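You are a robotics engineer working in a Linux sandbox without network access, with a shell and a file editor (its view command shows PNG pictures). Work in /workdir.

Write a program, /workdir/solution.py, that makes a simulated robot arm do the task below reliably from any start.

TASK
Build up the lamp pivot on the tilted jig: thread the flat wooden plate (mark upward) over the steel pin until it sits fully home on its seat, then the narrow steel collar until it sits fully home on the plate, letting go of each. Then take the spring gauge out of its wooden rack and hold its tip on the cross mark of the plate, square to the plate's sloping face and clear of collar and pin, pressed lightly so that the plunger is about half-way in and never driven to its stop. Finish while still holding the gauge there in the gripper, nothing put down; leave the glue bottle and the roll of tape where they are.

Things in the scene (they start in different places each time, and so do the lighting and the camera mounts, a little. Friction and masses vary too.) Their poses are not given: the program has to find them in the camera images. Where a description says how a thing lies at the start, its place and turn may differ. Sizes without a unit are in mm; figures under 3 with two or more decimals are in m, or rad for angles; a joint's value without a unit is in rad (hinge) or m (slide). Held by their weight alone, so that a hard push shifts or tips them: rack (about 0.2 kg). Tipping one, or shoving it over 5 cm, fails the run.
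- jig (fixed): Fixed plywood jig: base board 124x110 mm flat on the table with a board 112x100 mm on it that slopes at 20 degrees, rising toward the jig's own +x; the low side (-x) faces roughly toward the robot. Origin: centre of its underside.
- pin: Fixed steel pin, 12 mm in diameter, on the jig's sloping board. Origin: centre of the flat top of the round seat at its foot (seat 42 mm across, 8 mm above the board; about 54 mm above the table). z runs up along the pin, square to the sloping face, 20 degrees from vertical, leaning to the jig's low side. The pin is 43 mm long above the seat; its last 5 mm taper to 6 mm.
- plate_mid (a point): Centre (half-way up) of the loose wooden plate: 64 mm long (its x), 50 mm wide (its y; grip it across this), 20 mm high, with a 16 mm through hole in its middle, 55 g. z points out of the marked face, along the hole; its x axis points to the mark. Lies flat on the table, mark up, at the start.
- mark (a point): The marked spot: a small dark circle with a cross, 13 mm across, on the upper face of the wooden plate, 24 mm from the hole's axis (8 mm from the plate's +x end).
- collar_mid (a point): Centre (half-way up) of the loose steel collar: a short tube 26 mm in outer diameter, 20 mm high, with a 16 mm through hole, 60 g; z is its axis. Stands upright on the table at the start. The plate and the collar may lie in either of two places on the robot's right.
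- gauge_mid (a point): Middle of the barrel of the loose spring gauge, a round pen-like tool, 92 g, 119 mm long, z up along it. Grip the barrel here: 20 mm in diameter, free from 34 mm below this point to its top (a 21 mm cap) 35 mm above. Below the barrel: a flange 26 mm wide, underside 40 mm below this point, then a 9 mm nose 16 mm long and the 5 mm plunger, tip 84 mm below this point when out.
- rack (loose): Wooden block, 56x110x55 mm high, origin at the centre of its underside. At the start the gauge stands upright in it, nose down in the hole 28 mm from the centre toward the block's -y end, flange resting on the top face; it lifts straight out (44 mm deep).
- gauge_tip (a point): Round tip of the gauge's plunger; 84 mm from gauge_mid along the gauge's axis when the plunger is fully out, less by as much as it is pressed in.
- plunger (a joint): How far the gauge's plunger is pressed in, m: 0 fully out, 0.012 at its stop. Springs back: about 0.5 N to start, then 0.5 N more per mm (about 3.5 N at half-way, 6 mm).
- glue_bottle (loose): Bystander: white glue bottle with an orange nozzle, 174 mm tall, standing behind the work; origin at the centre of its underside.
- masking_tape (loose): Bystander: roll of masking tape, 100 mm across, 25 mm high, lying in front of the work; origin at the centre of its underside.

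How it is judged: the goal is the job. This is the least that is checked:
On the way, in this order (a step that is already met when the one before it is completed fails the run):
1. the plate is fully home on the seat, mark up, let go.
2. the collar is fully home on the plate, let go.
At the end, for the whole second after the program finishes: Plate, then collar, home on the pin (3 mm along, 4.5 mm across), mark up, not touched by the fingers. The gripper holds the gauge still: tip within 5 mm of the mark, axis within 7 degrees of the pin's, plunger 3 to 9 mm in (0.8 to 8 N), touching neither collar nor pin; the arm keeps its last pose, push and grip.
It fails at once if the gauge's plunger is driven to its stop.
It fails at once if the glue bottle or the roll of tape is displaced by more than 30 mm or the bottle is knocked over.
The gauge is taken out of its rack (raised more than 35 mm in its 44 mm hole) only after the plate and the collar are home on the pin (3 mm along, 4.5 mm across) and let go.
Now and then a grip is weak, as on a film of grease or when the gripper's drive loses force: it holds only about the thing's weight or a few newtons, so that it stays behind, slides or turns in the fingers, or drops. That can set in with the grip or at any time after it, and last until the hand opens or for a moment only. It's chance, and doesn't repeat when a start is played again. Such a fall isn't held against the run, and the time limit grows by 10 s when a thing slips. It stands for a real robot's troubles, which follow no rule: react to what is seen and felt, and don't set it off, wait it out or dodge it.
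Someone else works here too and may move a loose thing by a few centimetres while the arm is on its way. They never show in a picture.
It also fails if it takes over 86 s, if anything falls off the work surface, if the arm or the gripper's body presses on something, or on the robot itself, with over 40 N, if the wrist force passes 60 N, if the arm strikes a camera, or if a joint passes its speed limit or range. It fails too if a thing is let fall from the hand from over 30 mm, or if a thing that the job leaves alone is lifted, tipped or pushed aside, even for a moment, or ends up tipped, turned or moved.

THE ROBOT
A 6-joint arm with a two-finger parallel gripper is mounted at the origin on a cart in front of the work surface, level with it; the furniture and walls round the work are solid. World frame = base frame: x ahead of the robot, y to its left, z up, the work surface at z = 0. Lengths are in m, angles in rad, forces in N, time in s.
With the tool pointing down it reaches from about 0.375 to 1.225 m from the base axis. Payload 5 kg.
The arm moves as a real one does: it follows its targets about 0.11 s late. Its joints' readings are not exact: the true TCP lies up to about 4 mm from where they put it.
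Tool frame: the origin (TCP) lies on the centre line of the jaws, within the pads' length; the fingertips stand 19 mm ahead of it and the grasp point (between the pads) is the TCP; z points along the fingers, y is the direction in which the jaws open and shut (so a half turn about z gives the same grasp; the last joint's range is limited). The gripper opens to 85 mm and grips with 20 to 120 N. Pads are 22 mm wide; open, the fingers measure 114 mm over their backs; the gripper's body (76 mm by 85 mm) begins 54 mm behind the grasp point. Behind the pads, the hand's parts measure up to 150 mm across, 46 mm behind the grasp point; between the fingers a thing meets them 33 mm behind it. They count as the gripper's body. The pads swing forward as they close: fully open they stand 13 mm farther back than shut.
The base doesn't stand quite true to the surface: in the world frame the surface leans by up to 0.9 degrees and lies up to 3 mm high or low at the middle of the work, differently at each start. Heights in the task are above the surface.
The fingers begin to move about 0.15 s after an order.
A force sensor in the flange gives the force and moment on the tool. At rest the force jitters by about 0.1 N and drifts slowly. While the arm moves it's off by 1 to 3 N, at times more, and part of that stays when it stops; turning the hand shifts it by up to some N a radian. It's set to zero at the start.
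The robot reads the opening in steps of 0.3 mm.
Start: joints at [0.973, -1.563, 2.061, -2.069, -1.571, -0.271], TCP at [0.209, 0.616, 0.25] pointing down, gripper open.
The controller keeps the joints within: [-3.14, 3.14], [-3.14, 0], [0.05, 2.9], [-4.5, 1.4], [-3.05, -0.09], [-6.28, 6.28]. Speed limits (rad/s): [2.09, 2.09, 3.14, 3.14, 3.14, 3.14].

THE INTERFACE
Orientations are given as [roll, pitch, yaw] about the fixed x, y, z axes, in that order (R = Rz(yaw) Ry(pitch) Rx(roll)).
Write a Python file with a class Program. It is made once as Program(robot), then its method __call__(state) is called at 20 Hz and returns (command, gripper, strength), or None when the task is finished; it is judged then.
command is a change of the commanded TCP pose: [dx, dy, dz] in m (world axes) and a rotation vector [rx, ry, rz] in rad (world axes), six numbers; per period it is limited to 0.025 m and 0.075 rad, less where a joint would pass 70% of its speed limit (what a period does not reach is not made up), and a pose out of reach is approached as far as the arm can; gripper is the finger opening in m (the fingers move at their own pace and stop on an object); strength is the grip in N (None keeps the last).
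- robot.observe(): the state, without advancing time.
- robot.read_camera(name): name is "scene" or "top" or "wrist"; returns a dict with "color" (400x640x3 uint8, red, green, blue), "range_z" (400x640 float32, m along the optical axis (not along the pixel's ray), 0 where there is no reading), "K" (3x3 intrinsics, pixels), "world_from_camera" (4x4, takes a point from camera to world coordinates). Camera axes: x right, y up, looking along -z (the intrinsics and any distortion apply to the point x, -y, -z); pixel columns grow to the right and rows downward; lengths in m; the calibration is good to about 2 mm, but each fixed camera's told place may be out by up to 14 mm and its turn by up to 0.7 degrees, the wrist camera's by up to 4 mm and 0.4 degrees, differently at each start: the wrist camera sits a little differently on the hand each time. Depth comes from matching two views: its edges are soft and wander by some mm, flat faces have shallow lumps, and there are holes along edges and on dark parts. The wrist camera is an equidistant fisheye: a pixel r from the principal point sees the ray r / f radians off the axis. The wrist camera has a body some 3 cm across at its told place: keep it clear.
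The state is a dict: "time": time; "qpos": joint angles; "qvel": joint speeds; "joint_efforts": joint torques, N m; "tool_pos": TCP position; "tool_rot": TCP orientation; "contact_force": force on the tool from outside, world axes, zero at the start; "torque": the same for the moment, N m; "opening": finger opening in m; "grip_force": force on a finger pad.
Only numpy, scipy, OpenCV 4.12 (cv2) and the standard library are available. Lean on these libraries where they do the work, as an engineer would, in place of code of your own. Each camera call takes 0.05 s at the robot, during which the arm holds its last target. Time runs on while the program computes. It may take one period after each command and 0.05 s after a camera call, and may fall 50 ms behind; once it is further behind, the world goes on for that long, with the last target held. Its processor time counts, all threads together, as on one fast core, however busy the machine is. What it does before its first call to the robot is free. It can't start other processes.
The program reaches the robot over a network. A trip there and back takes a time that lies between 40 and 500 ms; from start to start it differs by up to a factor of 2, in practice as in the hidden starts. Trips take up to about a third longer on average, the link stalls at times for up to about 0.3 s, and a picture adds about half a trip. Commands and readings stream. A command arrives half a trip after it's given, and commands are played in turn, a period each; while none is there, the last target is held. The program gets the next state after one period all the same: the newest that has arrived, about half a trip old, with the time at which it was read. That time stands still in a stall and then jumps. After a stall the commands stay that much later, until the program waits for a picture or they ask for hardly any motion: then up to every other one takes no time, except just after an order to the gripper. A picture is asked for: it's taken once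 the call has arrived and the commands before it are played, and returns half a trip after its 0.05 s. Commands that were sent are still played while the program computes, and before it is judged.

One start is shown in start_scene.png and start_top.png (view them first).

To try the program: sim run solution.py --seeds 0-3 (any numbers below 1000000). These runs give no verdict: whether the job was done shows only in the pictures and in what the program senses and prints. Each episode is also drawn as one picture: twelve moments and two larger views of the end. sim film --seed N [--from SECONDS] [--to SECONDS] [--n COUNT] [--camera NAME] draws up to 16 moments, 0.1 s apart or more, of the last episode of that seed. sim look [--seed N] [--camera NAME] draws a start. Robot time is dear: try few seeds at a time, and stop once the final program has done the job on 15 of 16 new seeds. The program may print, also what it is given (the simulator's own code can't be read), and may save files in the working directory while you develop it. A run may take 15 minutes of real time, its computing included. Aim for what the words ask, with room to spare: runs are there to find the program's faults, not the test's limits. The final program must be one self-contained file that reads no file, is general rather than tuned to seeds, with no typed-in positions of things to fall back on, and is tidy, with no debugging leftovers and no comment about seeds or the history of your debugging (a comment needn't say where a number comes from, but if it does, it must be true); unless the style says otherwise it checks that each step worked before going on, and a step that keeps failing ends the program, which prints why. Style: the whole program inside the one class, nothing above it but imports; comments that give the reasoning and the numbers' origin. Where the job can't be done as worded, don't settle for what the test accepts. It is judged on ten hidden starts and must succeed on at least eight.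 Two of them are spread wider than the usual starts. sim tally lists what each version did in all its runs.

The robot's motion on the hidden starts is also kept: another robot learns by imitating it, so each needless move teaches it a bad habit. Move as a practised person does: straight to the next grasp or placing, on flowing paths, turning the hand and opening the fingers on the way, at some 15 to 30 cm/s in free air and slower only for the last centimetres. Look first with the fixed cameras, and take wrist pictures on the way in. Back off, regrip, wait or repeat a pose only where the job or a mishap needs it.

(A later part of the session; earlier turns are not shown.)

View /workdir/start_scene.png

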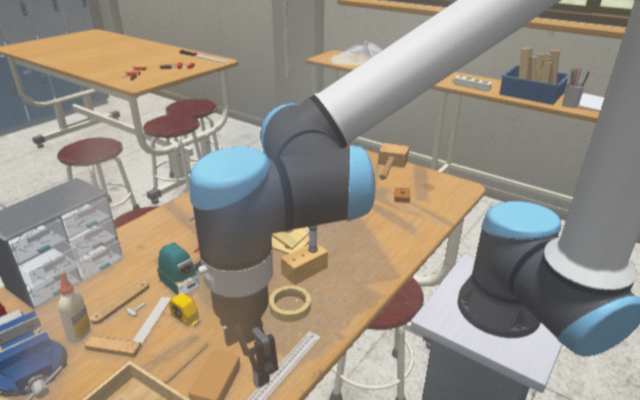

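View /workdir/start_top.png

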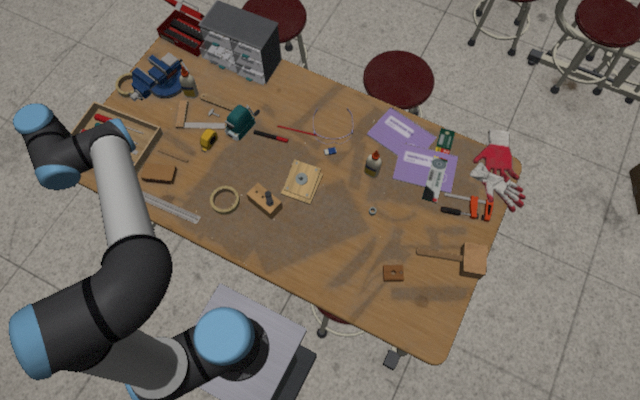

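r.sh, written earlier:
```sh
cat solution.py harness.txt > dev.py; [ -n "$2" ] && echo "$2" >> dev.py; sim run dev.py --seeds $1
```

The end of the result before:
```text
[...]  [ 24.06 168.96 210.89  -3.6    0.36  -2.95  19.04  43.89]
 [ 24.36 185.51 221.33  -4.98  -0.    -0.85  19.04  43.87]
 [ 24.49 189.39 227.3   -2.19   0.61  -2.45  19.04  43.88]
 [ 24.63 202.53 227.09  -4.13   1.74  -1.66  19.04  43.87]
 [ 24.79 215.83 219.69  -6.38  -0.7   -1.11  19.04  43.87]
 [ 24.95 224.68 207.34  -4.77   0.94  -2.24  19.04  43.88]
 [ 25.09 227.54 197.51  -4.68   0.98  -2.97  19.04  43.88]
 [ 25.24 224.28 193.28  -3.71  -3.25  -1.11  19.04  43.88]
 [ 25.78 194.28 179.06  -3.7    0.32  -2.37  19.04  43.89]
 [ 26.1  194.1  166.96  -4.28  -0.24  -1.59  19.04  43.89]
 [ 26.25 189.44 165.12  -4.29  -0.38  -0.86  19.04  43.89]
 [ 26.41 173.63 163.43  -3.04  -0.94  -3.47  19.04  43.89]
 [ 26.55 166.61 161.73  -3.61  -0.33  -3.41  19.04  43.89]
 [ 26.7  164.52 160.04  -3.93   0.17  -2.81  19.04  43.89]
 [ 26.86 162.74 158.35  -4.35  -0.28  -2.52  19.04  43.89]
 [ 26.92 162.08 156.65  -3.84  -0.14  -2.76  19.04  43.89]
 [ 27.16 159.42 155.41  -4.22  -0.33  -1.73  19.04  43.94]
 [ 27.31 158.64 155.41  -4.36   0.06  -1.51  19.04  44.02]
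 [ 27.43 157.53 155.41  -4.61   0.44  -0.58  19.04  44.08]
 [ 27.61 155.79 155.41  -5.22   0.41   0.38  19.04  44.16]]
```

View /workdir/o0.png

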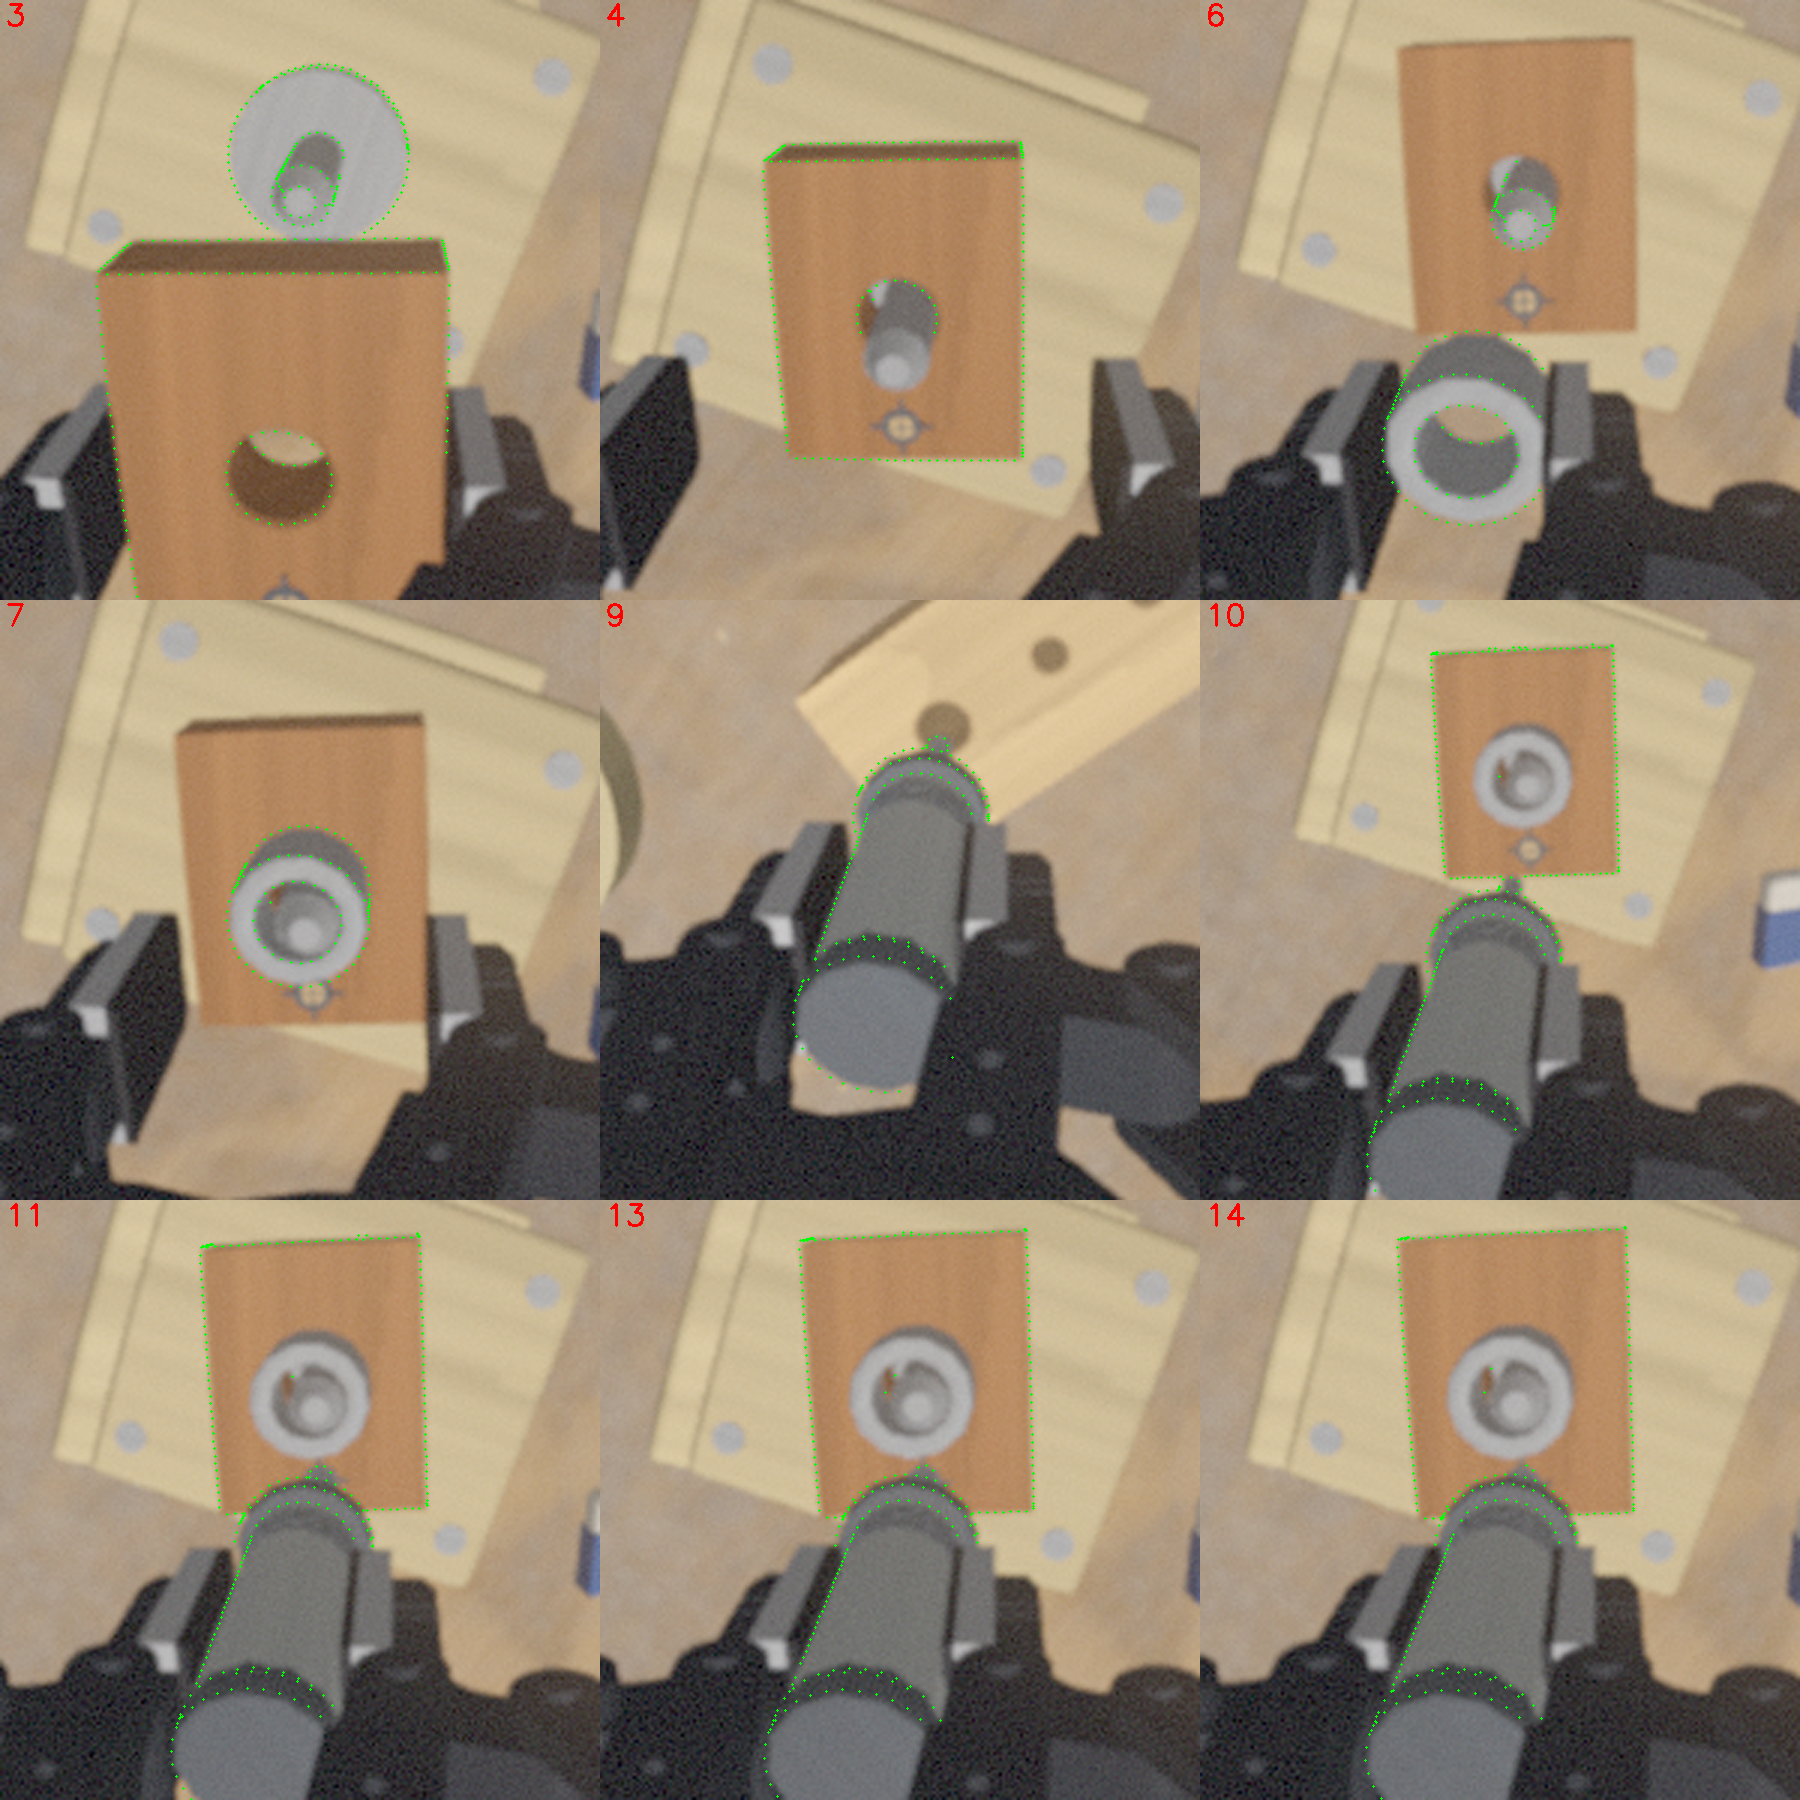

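```bash
cd /workdir; python3 - <<'E'
s=open('harness.txt').read()
s=s.replace("        if o is None: s.save()","""        w=bool(s.held) and st['grip_force']<15
        if w!=getattr(s,'wk',False): print('  %.2f weak'%st['time'],w,round(st['grip_force'],1),st['tool_pos']*1e3)
        s.wk=w
        if o is None: s.save()""")
s=s.replace("elif VERB:","elif VERB or len(s.pics)-1 not in {'plate':(2,3,4,10,11),'pin':(3,6),'collar':(5,6,7),'gauge':(8,9,10,11)}[name]:")
open('harness.txt','w').write(s)
E
sh r.sh 2-9 VERB=0
```

```text
seed 2: stopped at 86.00 s: out of time (86.0 s, 1.56 s of it while the program computed)
  peaks (forces smoothed over 0.04 s; joint_speed as a share of its limit): {'wrist_N': 2.93, 'joint_speed': 0.45}; upsets: ['plate was moved 19 mm at 4.2 s']
  printed:
    id 75594
      12.2 #4 track pin hand [   8.5 -236.3   17.5] [-13.5 -12.5 -54.3] pin [-9.5 -1.5  1.5] [ 1.  -2.6]
      15.8 #5 track pin NONE
      15.8 #5 find plate hand [ 0.4 -1.5 63.3] [  0.6  -0.  -57.3] pin [ 124.7 -184.1  -93. ] [19.6 -1.1]
      19.5 #6 find plate hand [ 1.   2.1 63.3] [  0.   -0.6 -57.3] pin [ 125.5 -185.   -93.2] [19.2 -0.6]
      23.1 #7 track pin NONE
      23.1 #7 find plate hand [ 0.4 -1.6 63.4] [  0.8   0.2 -57.3] pin [ 125.2 -184.1  -93.1] [19.6 -1.3]
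      26.8 #8 track pin hand [ -8.4 237.1  21.3] [ 14.1  13.6 -53.9] pin [0.7 0.5 0.9] [ 0. -0.]
      26.8 #8 find plate hand [-1.6 -1.2 63.3] [  0.5   0.5 -57.3] pin [ 125.2 -184.4  -94.3] [18.9 -1.2]
    26.8 s: the plate does not lie still.
      30.4 #9 track pin hand [-12.  232.6 145.3] [ 14.3  12.2 -54.1] pin [-0.3  0.7  0.3] [ 0. -0.]
      30.4 #9 find plate hand [ -5.   -4.2 193.4] [  0.4  -1.1 -57.3] pin [ 124.7 -184.4  -94.2] [19.2 -1.1]
      34.2 #10 track pin hand [ -8.5 235.4  20.2] [ 13.9  13.2 -54. ] pin [ 0.4 -0.9 -0.4] [ 0. -0.]
      38.0 #11 track pin NONE
      41.5 #12 track pin hand [   7.2 -236.3   23. ] [-14.3 -13.6 -53.8] pin [-0.8 -0.7 -1. ] [ 0. -0.]
      41.5 #12 find plate hand [ 0.9  2.2 63.5] [  0.1  -0.7 -57.3] pin [ 125.5 -184.8  -93.1] [19.4 -0.6]
      45.3 #13 track pin NONE
      45.3 #13 find plate hand [-1.5  2.1 63.3] [  0.5  -0.6 -57.3] pin [ 126.3 -184.4  -93.4] [18.5 -0.6]
      49.0 #14 track pin hand [   7.9 -236.1   17.5] [-13.7 -12.5 -54.2] pin [ 0.6 -0.1  0. ] [ 0. -0.]
      49.0 #14 find plate hand [ 0.4  1.  63.5] [  0.7   0.2 -57.3] pin [ 124.9 -184.7  -93.2] [19.2 -0.3]
      52.5 #15 track pin NONE
      52.5 #15 find plate hand [ 0.4 -1.6 63.4] [  1.    0.4 -57.3] pin [ 124.6 -183.8  -93.1] [19.5 -1.4]
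    52.5 s: the plate does not lie still.
      56.1 #16 track pin NONE
      56.1 #16 find plate hand [  3.9  -4.5 193.3] [  1.8  -0.1 -57.3] pin [ 124.3 -183.8  -92.7] [19.9 -1.3]
      59.8 #17 track pin hand [-10.5 236.5  23.1] [ 14.2  14.  -53.7] pin [0.2 0.9 1. ] [ 0. -0.]
      59.8 #17 find plate hand [-2.3 -1.9 63.8] [  0.8   0.5 -57.3] pin [ 125.1 -184.5  -94.2] [19.  -1.4]
      63.4 #18 track pin NONE
      63.4 #18 find plate hand [ 0.1  0.1 63.2] [  0.3  -0.6 -57.3] pin [ 124.4 -184.6  -94. ] [19.7 -1.3]
      67.0 #19 track pin hand [   7.5 -236.1   22.8] [-14.2 -13.6 -53.8] pin [-0.6 -0.9 -1. ] [ 0. -0.]
      67.0 #19 find plate hand [ 1.   2.2 63.2] [  0.1  -1.1 -57.3] pin [ 125.4 -184.7  -93.1] [19.  -0.4]
      70.6 #20 track pin NONE
      70.6 #20 find plate hand [-1.5  2.1 63.4] [  0.2  -0.5 -57.3] pin [ 126.1 -184.3  -93.4] [18.5 -0.6]
      74.1 #21 track pin hand [   7.7 -236.6   17.4] [-13.7 -12.4 -54.2] pin [-0.   0.1  0. ] [ 0. -0.]
      74.1 #21 find plate hand [ 0.2  0.8 63.3] [  0.8   0.3 -57.3] pin [ 125.4 -184.7  -93.2] [19.3 -0.2]
      77.8 #22 track pin NONE
      77.8 #22 find plate hand [ 0.4 -1.6 63.3] [  1.    0.4 -57.3] pin [ 125.1 -183.9  -93. ] [19.6 -1.3]
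    77.8 s: the plate does not lie still.
      81.3 #23 track pin NONE
      81.3 #23 find plate hand [  3.9  -4.5 193.3] [  1.4   0.3 -57.3] pin [ 124.8 -183.8  -92.7] [19.4 -1.3]
      85.0 #24 track pin hand [   7.7 -235.9   22.9] [-14.  -13.5 -53.9] pin [-0.3 -0.  -0.1] [ 0. -0.]
      85.0 #24 find plate hand [ 1.3  2.6 63.8] [  0.3  -0.6 -57.3] pin [ 125.7 -184.7  -93. ] [19.2 -0.6]
seed 3: ran (29.93 s, 0.56 s of it while the program computed)
  peaks (forces smoothed over 0.04 s; joint_speed as a share of its limit): {'wrist_N': 5.15, 'joint_speed': 0.42}; upsets: ['plate was moved 25 mm at 3.7 s']
  printed:
    id 34262
    Tip 0.3 mm from the mark, 0.1 deg off square, plunger 6.1 mm in, 4.6 N.
    Done: plate and collar are home and the gauge is held on the mark.
seed 4: ran (60.48 s, 1.02 s of it while the program computed)
  peaks (forces smoothed over 0.04 s; joint_speed as a share of its limit): {'wrist_N': 6.17, 'joint_speed': 0.53}
  printed:
    id 86456
      11.1 #4 track pin NONE
      14.4 #5 find plate hand [-0.5  0.9 63.4] [  0.4   0.7 -57.3] pin [  61.7 -195.6  -69.6] [20.5  0.4]
      17.6 #6 track pin NONE
      17.6 #6 find plate hand [ 1.  -0.7 63.1] [  0.5   0.7 -57.3] pin [  61.3 -194.8  -69.3] [20.9 -0.2]
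      20.8 #7 find plate hand [-0.7  2.  63.3] [  0.8  -0.5 -57.3] pin [  61.7 -195.5  -69.5] [20.3  0.6]
      24.1 #8 track pin NONE
      24.1 #8 find plate hand [-2.3  0.5 63.3] [  0.6  -0.4 -57.3] pin [  62.3 -195.   -69.8] [19.8  0.2]
    24.1 s: the plate does not lie still.
      27.2 #9 track pin hand [ 71.8 200.8 144.3] [ 18.8   2.5 -54.1] pin [ 3.   5.6 -0.8] [0.8 2.4]
      27.2 #9 find plate hand [ -6.8   0.5 188.8] [ -0.7   0.1 -57.3] pin [  83.4 -188.3  -76.4] [19.6  0.2]
      30.4 #10 track pin hand [ 76.8 200.   20.1] [ 19.4   2.4 -53.8] pin [ 0.4 -0.2 -0.3] [-0. -0.]
      34.6 #11 track pin hand [54.3  0.8 88.9] [  0.1  -0.1 -57.3] pin [-1.1 -1.3 -1.9] [-0. -0.]
      37.6 #12 track plate hand [-1.2 -2.3 64. ] [  0.8   0.4 -57.3] pin [-2.1  0.2 10.3] [0.5 0.4]
      39.8 #13 find collar hand [-4.2 12.  63. ] [  0.3   0.8 -57.3] pin [ -74.3 -348.1  -16.5] [19.7  0. ]
      41.26 weak True 4.0 [ 431.1 -293.4   24.7]
    42.0 s: the collar slipped out of the fingers.
      41.95 weak False 0.0 [ 391.1 -245.4   69. ]
      43.0 #14 track pin NONE
      43.0 #14 find collar hand [-13.   50.3 184.1] [  0.3   0.8 -57.3] pin [ -85.2 -344.5  -13.2] [19.7  0. ]
      44.2 #15 track pin NONE
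      44.2 #15 find collar hand [ 0.   1.8 67.3] [  0.   -0.  -57.3] pin [ -84.5 -344.8  -12.9] [19.7  0. ]
      45.62 weak True 12.8 [ 421.9 -286.7   24.9]
      47.7 #16 track collar hand [-0.2 -0.1 13. ] [  1.7   0.6 -57.3] pin [-12.  -27.7  77.6] [1.2 1.4]
      47.7 #16 track pin hand [30.   1.2 90.4] [ -0.   -0.  -57.3] pin [-0.   0.   0.2] [-0. -0.]
      49.06 weak False 10.9 [590.6  19.9  93.5]
      50.0 #17 track collar hand [-1.9 -2.4 42.7] [  3.1   0.7 -57.2] pin [-2.  -0.1 30. ] [0.6 1.3]
      52.4 #18 find gauge hand [ 4.2  0.1 81. ] [  1.4   0.9 -57.3] pin [-185.6  282.7  109.9] [20.2  1.1]
      54.6 #19 track gauge hand [-0.   0.   5.9] [ -0.1   0.8 -57.3] pin [-165.2  283.9  163.3] [20.8  0.7]
      57.2 #20 track gauge hand [0.  0.1 6. ] [ -0.3   0.6 -57.3] pin [  4.3  20.8 143.1] [-0.2 -0.1]
      57.2 #20 track plate hand [-21.6  -1.5 138.6] [  1.2   1.6 -57.3] pin [-2.9  0.1 10.6] [1.3 0.9]
      59.1 #21 track gauge hand [0.  0.1 6.1] [ -0.4   0.7 -57.3] pin [ 6.6 22.4 98. ] [ 0.1 -0.1]
      59.1 #21 track plate hand [-23.7  -1.8  93.4] [  1.5   1.1 -57.3] pin [-2.3 -0.1 10.8] [1.  1.6]
    Tip 0.6 mm from the mark, 0.2 deg off square, plunger 6.0 mm in, 3.9 N.
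    Done: plate and collar are home and the gauge is held on the mark.
seed 5: ran (28.92 s, 0.78 s of it while the program computed)
  peaks (forces smoothed over 0.04 s; joint_speed as a share of its limit): {'wrist_N': 6.53, 'joint_speed': 0.38}
  printed:
    id 65771
    Tip 0.4 mm from the mark, 0.1 deg off square, plunger 6.2 mm in, 3.9 N.
    Done: plate and collar are home and the gauge is held on the mark.
seed 6: ran (55.71 s, 1.03 s of it while the program computed)
  peaks (forces smoothed over 0.04 s; joint_speed as a share of its limit): {'wrist_N': 6.29, 'joint_speed': 0.47}
  printed:
    id 49477
      8.6 #4 track pin NONE
      10.07 weak True 10.2 [ 489.  -122.7   23.6]
    10.7 s: the plate slipped out of the fingers.
      10.67 weak False 0.0 [ 456.8 -103.2   63.8]
      11.8 #5 track pin NONE
      11.8 #5 find plate hand [ -1.  -34.6 181.6] [  0.3  -1.  -57.3] pin [-187.7  -95.2   20.9] [19.4 -0.7]
      13.1 #6 track pin NONE
      13.1 #6 find plate hand [-0.1 -1.8 64.5] [  0.3   0.2 -57.3] pin [-187.3  -96.    20.8] [19.2 -0.9]
      15.5 #7 track pin hand [-97.7 184.1  22. ] [ 16.2 -10.2 -54. ] pin [ 0.5 -1.2 -0.6] [0. 0.]
      15.5 #7 find plate hand [-1.4 -0.  63.3] [  0.6   0.6 -57.3] pin [-187.8  -95.7   21.2] [18.9 -0. ]
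      17.8 #8 track pin NONE
      17.8 #8 find plate hand [-1.2 -0.4 63.2] [  0.5  -0.7 -57.3] pin [-187.9  -94.8   21.3] [19.2 -0.8]
      19.9 #9 track pin hand [-97.6 183.9  21.7] [ 16.2 -10.3 -54. ] pin [-0.2 -0.1 -0. ] [0. 0.]
      19.9 #9 find plate hand [-1.5  0.  63.2] [  0.7   0.8 -57.3] pin [-187.6  -95.5   21.3] [19.1  0.2]
      22.2 #10 track pin NONE
      25.4 #11 track pin hand [47.8 -5.3 88.6] [  0.    0.  -57.3] pin [-1.8  1.9 -0.3] [0. 0.]
      28.4 #12 track plate hand [-0.8  1.4 59. ] [  0.3   0.3 -57.3] pin [-1.7  0.2 10.5] [ 0.3 -0.4]
      30.6 #13 find collar hand [ 5.3 -0.9 61. ] [  0.9  -0.4 -57.3] pin [-157.7 -234.1   11.1] [19.5 -0.7]
      33.0 #14 track pin NONE
      33.0 #14 find collar hand [ 0.3  1.4 66.1] [  0.3  -0.  -57.3] pin [-157.9 -234.9   11.5] [19.7 -0.5]
      35.2 #15 track pin NONE
      35.2 #15 find collar hand [ 1.2 -0.3 66.3] [ -0.    0.1 -57.3] pin [-157.9 -234.4   11.4] [19.6 -0.6]
      39.0 #16 track collar hand [ 0.5 -0.2 13.2] [  1.4   0.7 -57.3] pin [-30.5   1.   78.5] [ 1.4 -0.8]
      39.0 #16 track pin hand [30.8 -2.1 91.5] [ -0.    0.  -57.3] pin [-0.2 -0.5  0.2] [0. 0.]
      41.3 #17 track collar hand [-2.4 -0.4 42.9] [  2.2   1.3 -57.2] pin [-2.   0.1 30. ] [ 0.7 -0.7]
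      44.2 #18 find gauge hand [ 5.1 -4.5 76.1] [  1.5   0.5 -57.3] pin [-155.8  352.8  101.9] [20.2 -0.3]
      45.73 weak True 14.4 [520.8 327.3 105.5]
      46.4 #19 track gauge hand [ 0.5 -0.1  6.7] [  0.7   0.1 -57.3] pin [-135.4  352.9  154.4] [20.8 -0.3]
      49.5 #20 track gauge hand [-3.  -0.2  6.5] [  7.7   0.3 -56.8] pin [  1.7 -22.5 143.7] [7.1 0.8]
      49.5 #20 track plate hand [ -4.4 -23.7 139.4] [  2.2   0.2 -57.3] pin [-1.5  0.6 10.8] [1.6 0.1]
      50.75 weak False 46.6 [413.3 -36.8 196.9]
      52.4 #21 track gauge hand [-4.  -0.2  6.5] [  9.    0.4 -56.6] pin [  7.7 -21.2 139.5] [1.3 0.1]
      52.4 #21 track plate hand [-27.1 -23.6 133. ] [  9.6   0.5 -56.5] pin [-1.3  0.5 10.9] [2.  0.1]
      54.3 #22 track gauge hand [-3.9 -0.1  6.5] [  9.    0.1 -56.6] pin [  9.4 -21.3  98.7] [-0.1  0.4]
      54.3 #22 track plate hand [-25.1 -23.4  91.6] [ 12.3   0.  -56. ] pin [-1.2  0.1 11.2] [3.2 0.9]
    Tip 0.3 mm from the mark, 0.4 deg off square, plunger 6.3 mm in, 3.4 N.
    Done: plate and collar are home and the gauge is held on the mark.
seed 7: ran (37.23 s, 0.81 s of it while the program computed)
  peaks (forces smoothed over 0.04 s; joint_speed as a share of its limit): {'wrist_N': 5.55, 'joint_speed': 0.44}
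  printed:
    id 91347
      15.2 #5 track plate hand [-0.2 -0.1 10.1] [  0.1  -0.1 -57.3] pin [ 13.6 -52.7  76.8] [-0.1  0.1]
      15.2 #5 track pin hand [60.2  6.  86.9] [  0.2  -0.1 -57.3] pin [-0.8  6.2  0. ] [-0.1  0.2]
      18.2 #6 track plate hand [ 0.8 -2.4 59.6] [  0.5   0.  -57.3] pin [-2.3  0.3  9.8] [-0.   0.4]
      21.1 #8 track pin NONE
      21.1 #8 find collar hand [-0.9  1.  66. ] [  0.   -0.2 -57.3] pin [-119.6 -234.3   -6. ] [19.4 -1.1]
      22.6 #9 track pin NONE
      22.6 #9 find collar hand [-0.5  0.1 66.3] [  0.    0.2 -57.3] pin [-120.1 -234.8   -5.8] [19.5 -1. ]
      25.6 #10 track collar hand [-0.2 -0.2 13.2] [  2.    0.4 -57.3] pin [  4.2 -28.9  76.6] [-0.2  2. ]
      25.6 #10 track pin hand [28.4  4.9 89.7] [  0.   -0.1 -57.3] pin [-0.3 -0.1  0.1] [0. 0.]
      27.8 #11 track collar hand [-0.3 -2.5 43.1] [  2.9   0.3 -57.2] pin [-2.1  0.3 29.8] [-0.4  0.8]
      29.7 #12 find gauge hand [-0.8 10.1 77. ] [ -0.2  -0.2 -57.3] pin [ -6.4 242.6  50.2] [19.6 -0.2]
      31.9 #13 track gauge hand [-0.2 -0.1  5.9] [  0.2   0.3 -57.3] pin [ 13.3 242.3 103.9] [19.8  0. ]
      34.0 #14 track gauge hand [-0.2 -0.   5.8] [  0.2   0.5 -57.3] pin [  3.7 -22.2 143.8] [0.2 0.1]
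      34.0 #14 track plate hand [ 23.2   1.1 139.6] [  0.3   0.3 -57.3] pin [-2.3  1.  10.1] [0.  0.1]
      35.8 #15 track gauge hand [-0.2 -0.   5.9] [  0.2   0.6 -57.3] pin [  6.  -21.5  98.1] [0.1 0. ]
      35.8 #15 track plate hand [23.3 -1.5 94.1] [  0.4   0.2 -57.3] pin [-2.2  1.  10. ] [-0.3  0. ]
    Tip 0.3 mm from the mark, 0.1 deg off square, plunger 6.0 mm in, 4.3 N.
    Done: plate and collar are home and the gauge is held on the mark.
seed 8: ran (35.47 s, 0.54 s of it while the program computed)
  peaks (forces smoothed over 0.04 s; joint_speed as a share of its limit): {'wrist_N': 6.61, 'joint_speed': 0.39}; upsets: ['plate was moved 16 mm at 3.9 s']
  printed:
    id 83399
      15.20 weak True 8.5 [ 596.1 -219.6   22.1]
    15.8 s: the collar slipped out of the fingers.
      15.78 weak False 0.0 [ 571.6 -177.7   71.2]
      18.0 #6 track pin NONE
      20.5 #7 track pin NONE
      24.3 #8 track collar hand [-0.3  0.1 13.2] [  1.7   0.2 -57.3] pin [ -9.1 -29.6  75.9] [0.9 1.5]
      24.3 #8 track pin hand [30.5 -3.3 89.2] [ -0.   -0.  -57.3] pin [-0.6  0.1 -0. ] [-0.  0.]
      26.8 #9 track collar hand [-2.2 -2.5 43.3] [  3.    0.8 -57.2] pin [-2.5 -0.1 29.5] [1. 1.]
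      32.0 #12 track gauge hand [-0.5  0.1  6.2] [ -0.    0.4 -57.3] pin [  6.5  23.1 143.4] [ 0.3 -0.1]
      32.0 #12 track plate hand [-25.2  -0.9 139.2] [  1.2   0.2 -57.3] pin [-2.9  0.2 10.4] [0.5 1.1]
      34.0 #13 track gauge hand [-0.5  0.1  6.2] [ -0.    0.4 -57.3] pin [ 6.6 22.5 97.9] [-0.  0.]
      34.0 #13 track plate hand [-24.8  -1.5  93.7] [  1.5   1.  -57.3] pin [-2.8  0.  10.4] [1.1 1.2]
    Tip 0.2 mm from the mark, 0.0 deg off square, plunger 5.9 mm in, 4.2 N.
    Done: plate and collar are home and the gauge is held on the mark.
seed 9: ran (33.92 s, 0.69 s of it while the program computed)
  peaks (forces smoothed over 0.04 s; joint_speed as a share of its limit): {'wrist_N': 7.81, 'joint_speed': 0.44}; upsets: ['plate was moved 22 mm at 4.0 s']
  printed:
    id 84118
      16.1 #6 track pin NONE
      19.1 #7 track pin hand [-83.6 222.8  22.9] [ 17.6   8.9 -53.8] pin [ 1.3 -0.2  1.1] [-0.  0.]
      22.5 #8 track collar hand [-0.  -0.  13.2] [  1.6   0.4 -57.3] pin [18.1  6.6 78.2] [-1.6 -0.4]
      22.5 #8 track pin hand [20.6  3.3 93. ] [  0.1   0.  -57.3] pin [-2.1  0.6 -1.5] [-0.  0.]
      24.8 #9 track collar hand [ 0.8  1.1 43.3] [  2.3   0.5 -57.3] pin [-1.9  0.3 29.6] [-0.6 -0.2]
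      30.6 #12 track gauge hand [-0.7  0.1  5.9] [ -0.    0.4 -57.3] pin [  7.2 -20.1 143.9] [0.1 0.1]
      30.6 #12 track plate hand [ -2.1  22.  139.8] [  1.2   1.  -57.3] pin [-2.   0.7 10.1] [-1.3  0.1]
      32.5 #13 track gauge hand [-0.8  0.2  6. ] [  0.1   0.3 -57.3] pin [  9.  -20.5  98.3] [-0.1 -0.1]
      32.5 #13 track plate hand [-0.7 23.2 94.4] [  0.6   0.8 -57.3] pin [-1.6  0.6 10.1] [-0.7  0.1]
    Tip 0.6 mm from the mark, 0.2 deg off square, plunger 6.1 mm in, 3.4 N.
    Done: plate and collar are home and the gauge is held on the mark.
seed 2 drawn, picture: /workdir/pics/film_21_2.png
seed 3 drawn, picture: /workdir/pics/film_21_3.png
seed 4 drawn, picture: /workdir/pics/film_21_4.png
seed 5 drawn, picture: /workdir/pics/film_21_5.png
seed 6 drawn, picture: /workdir/pics/film_21_6.png
seed 7 drawn, picture: /workdir/pics/film_21_7.png
seed 8 drawn, picture: /workdir/pics/film_21_8.png
seed 9 drawn, picture: /workdir/pics/film_21_9.png
8 run
```

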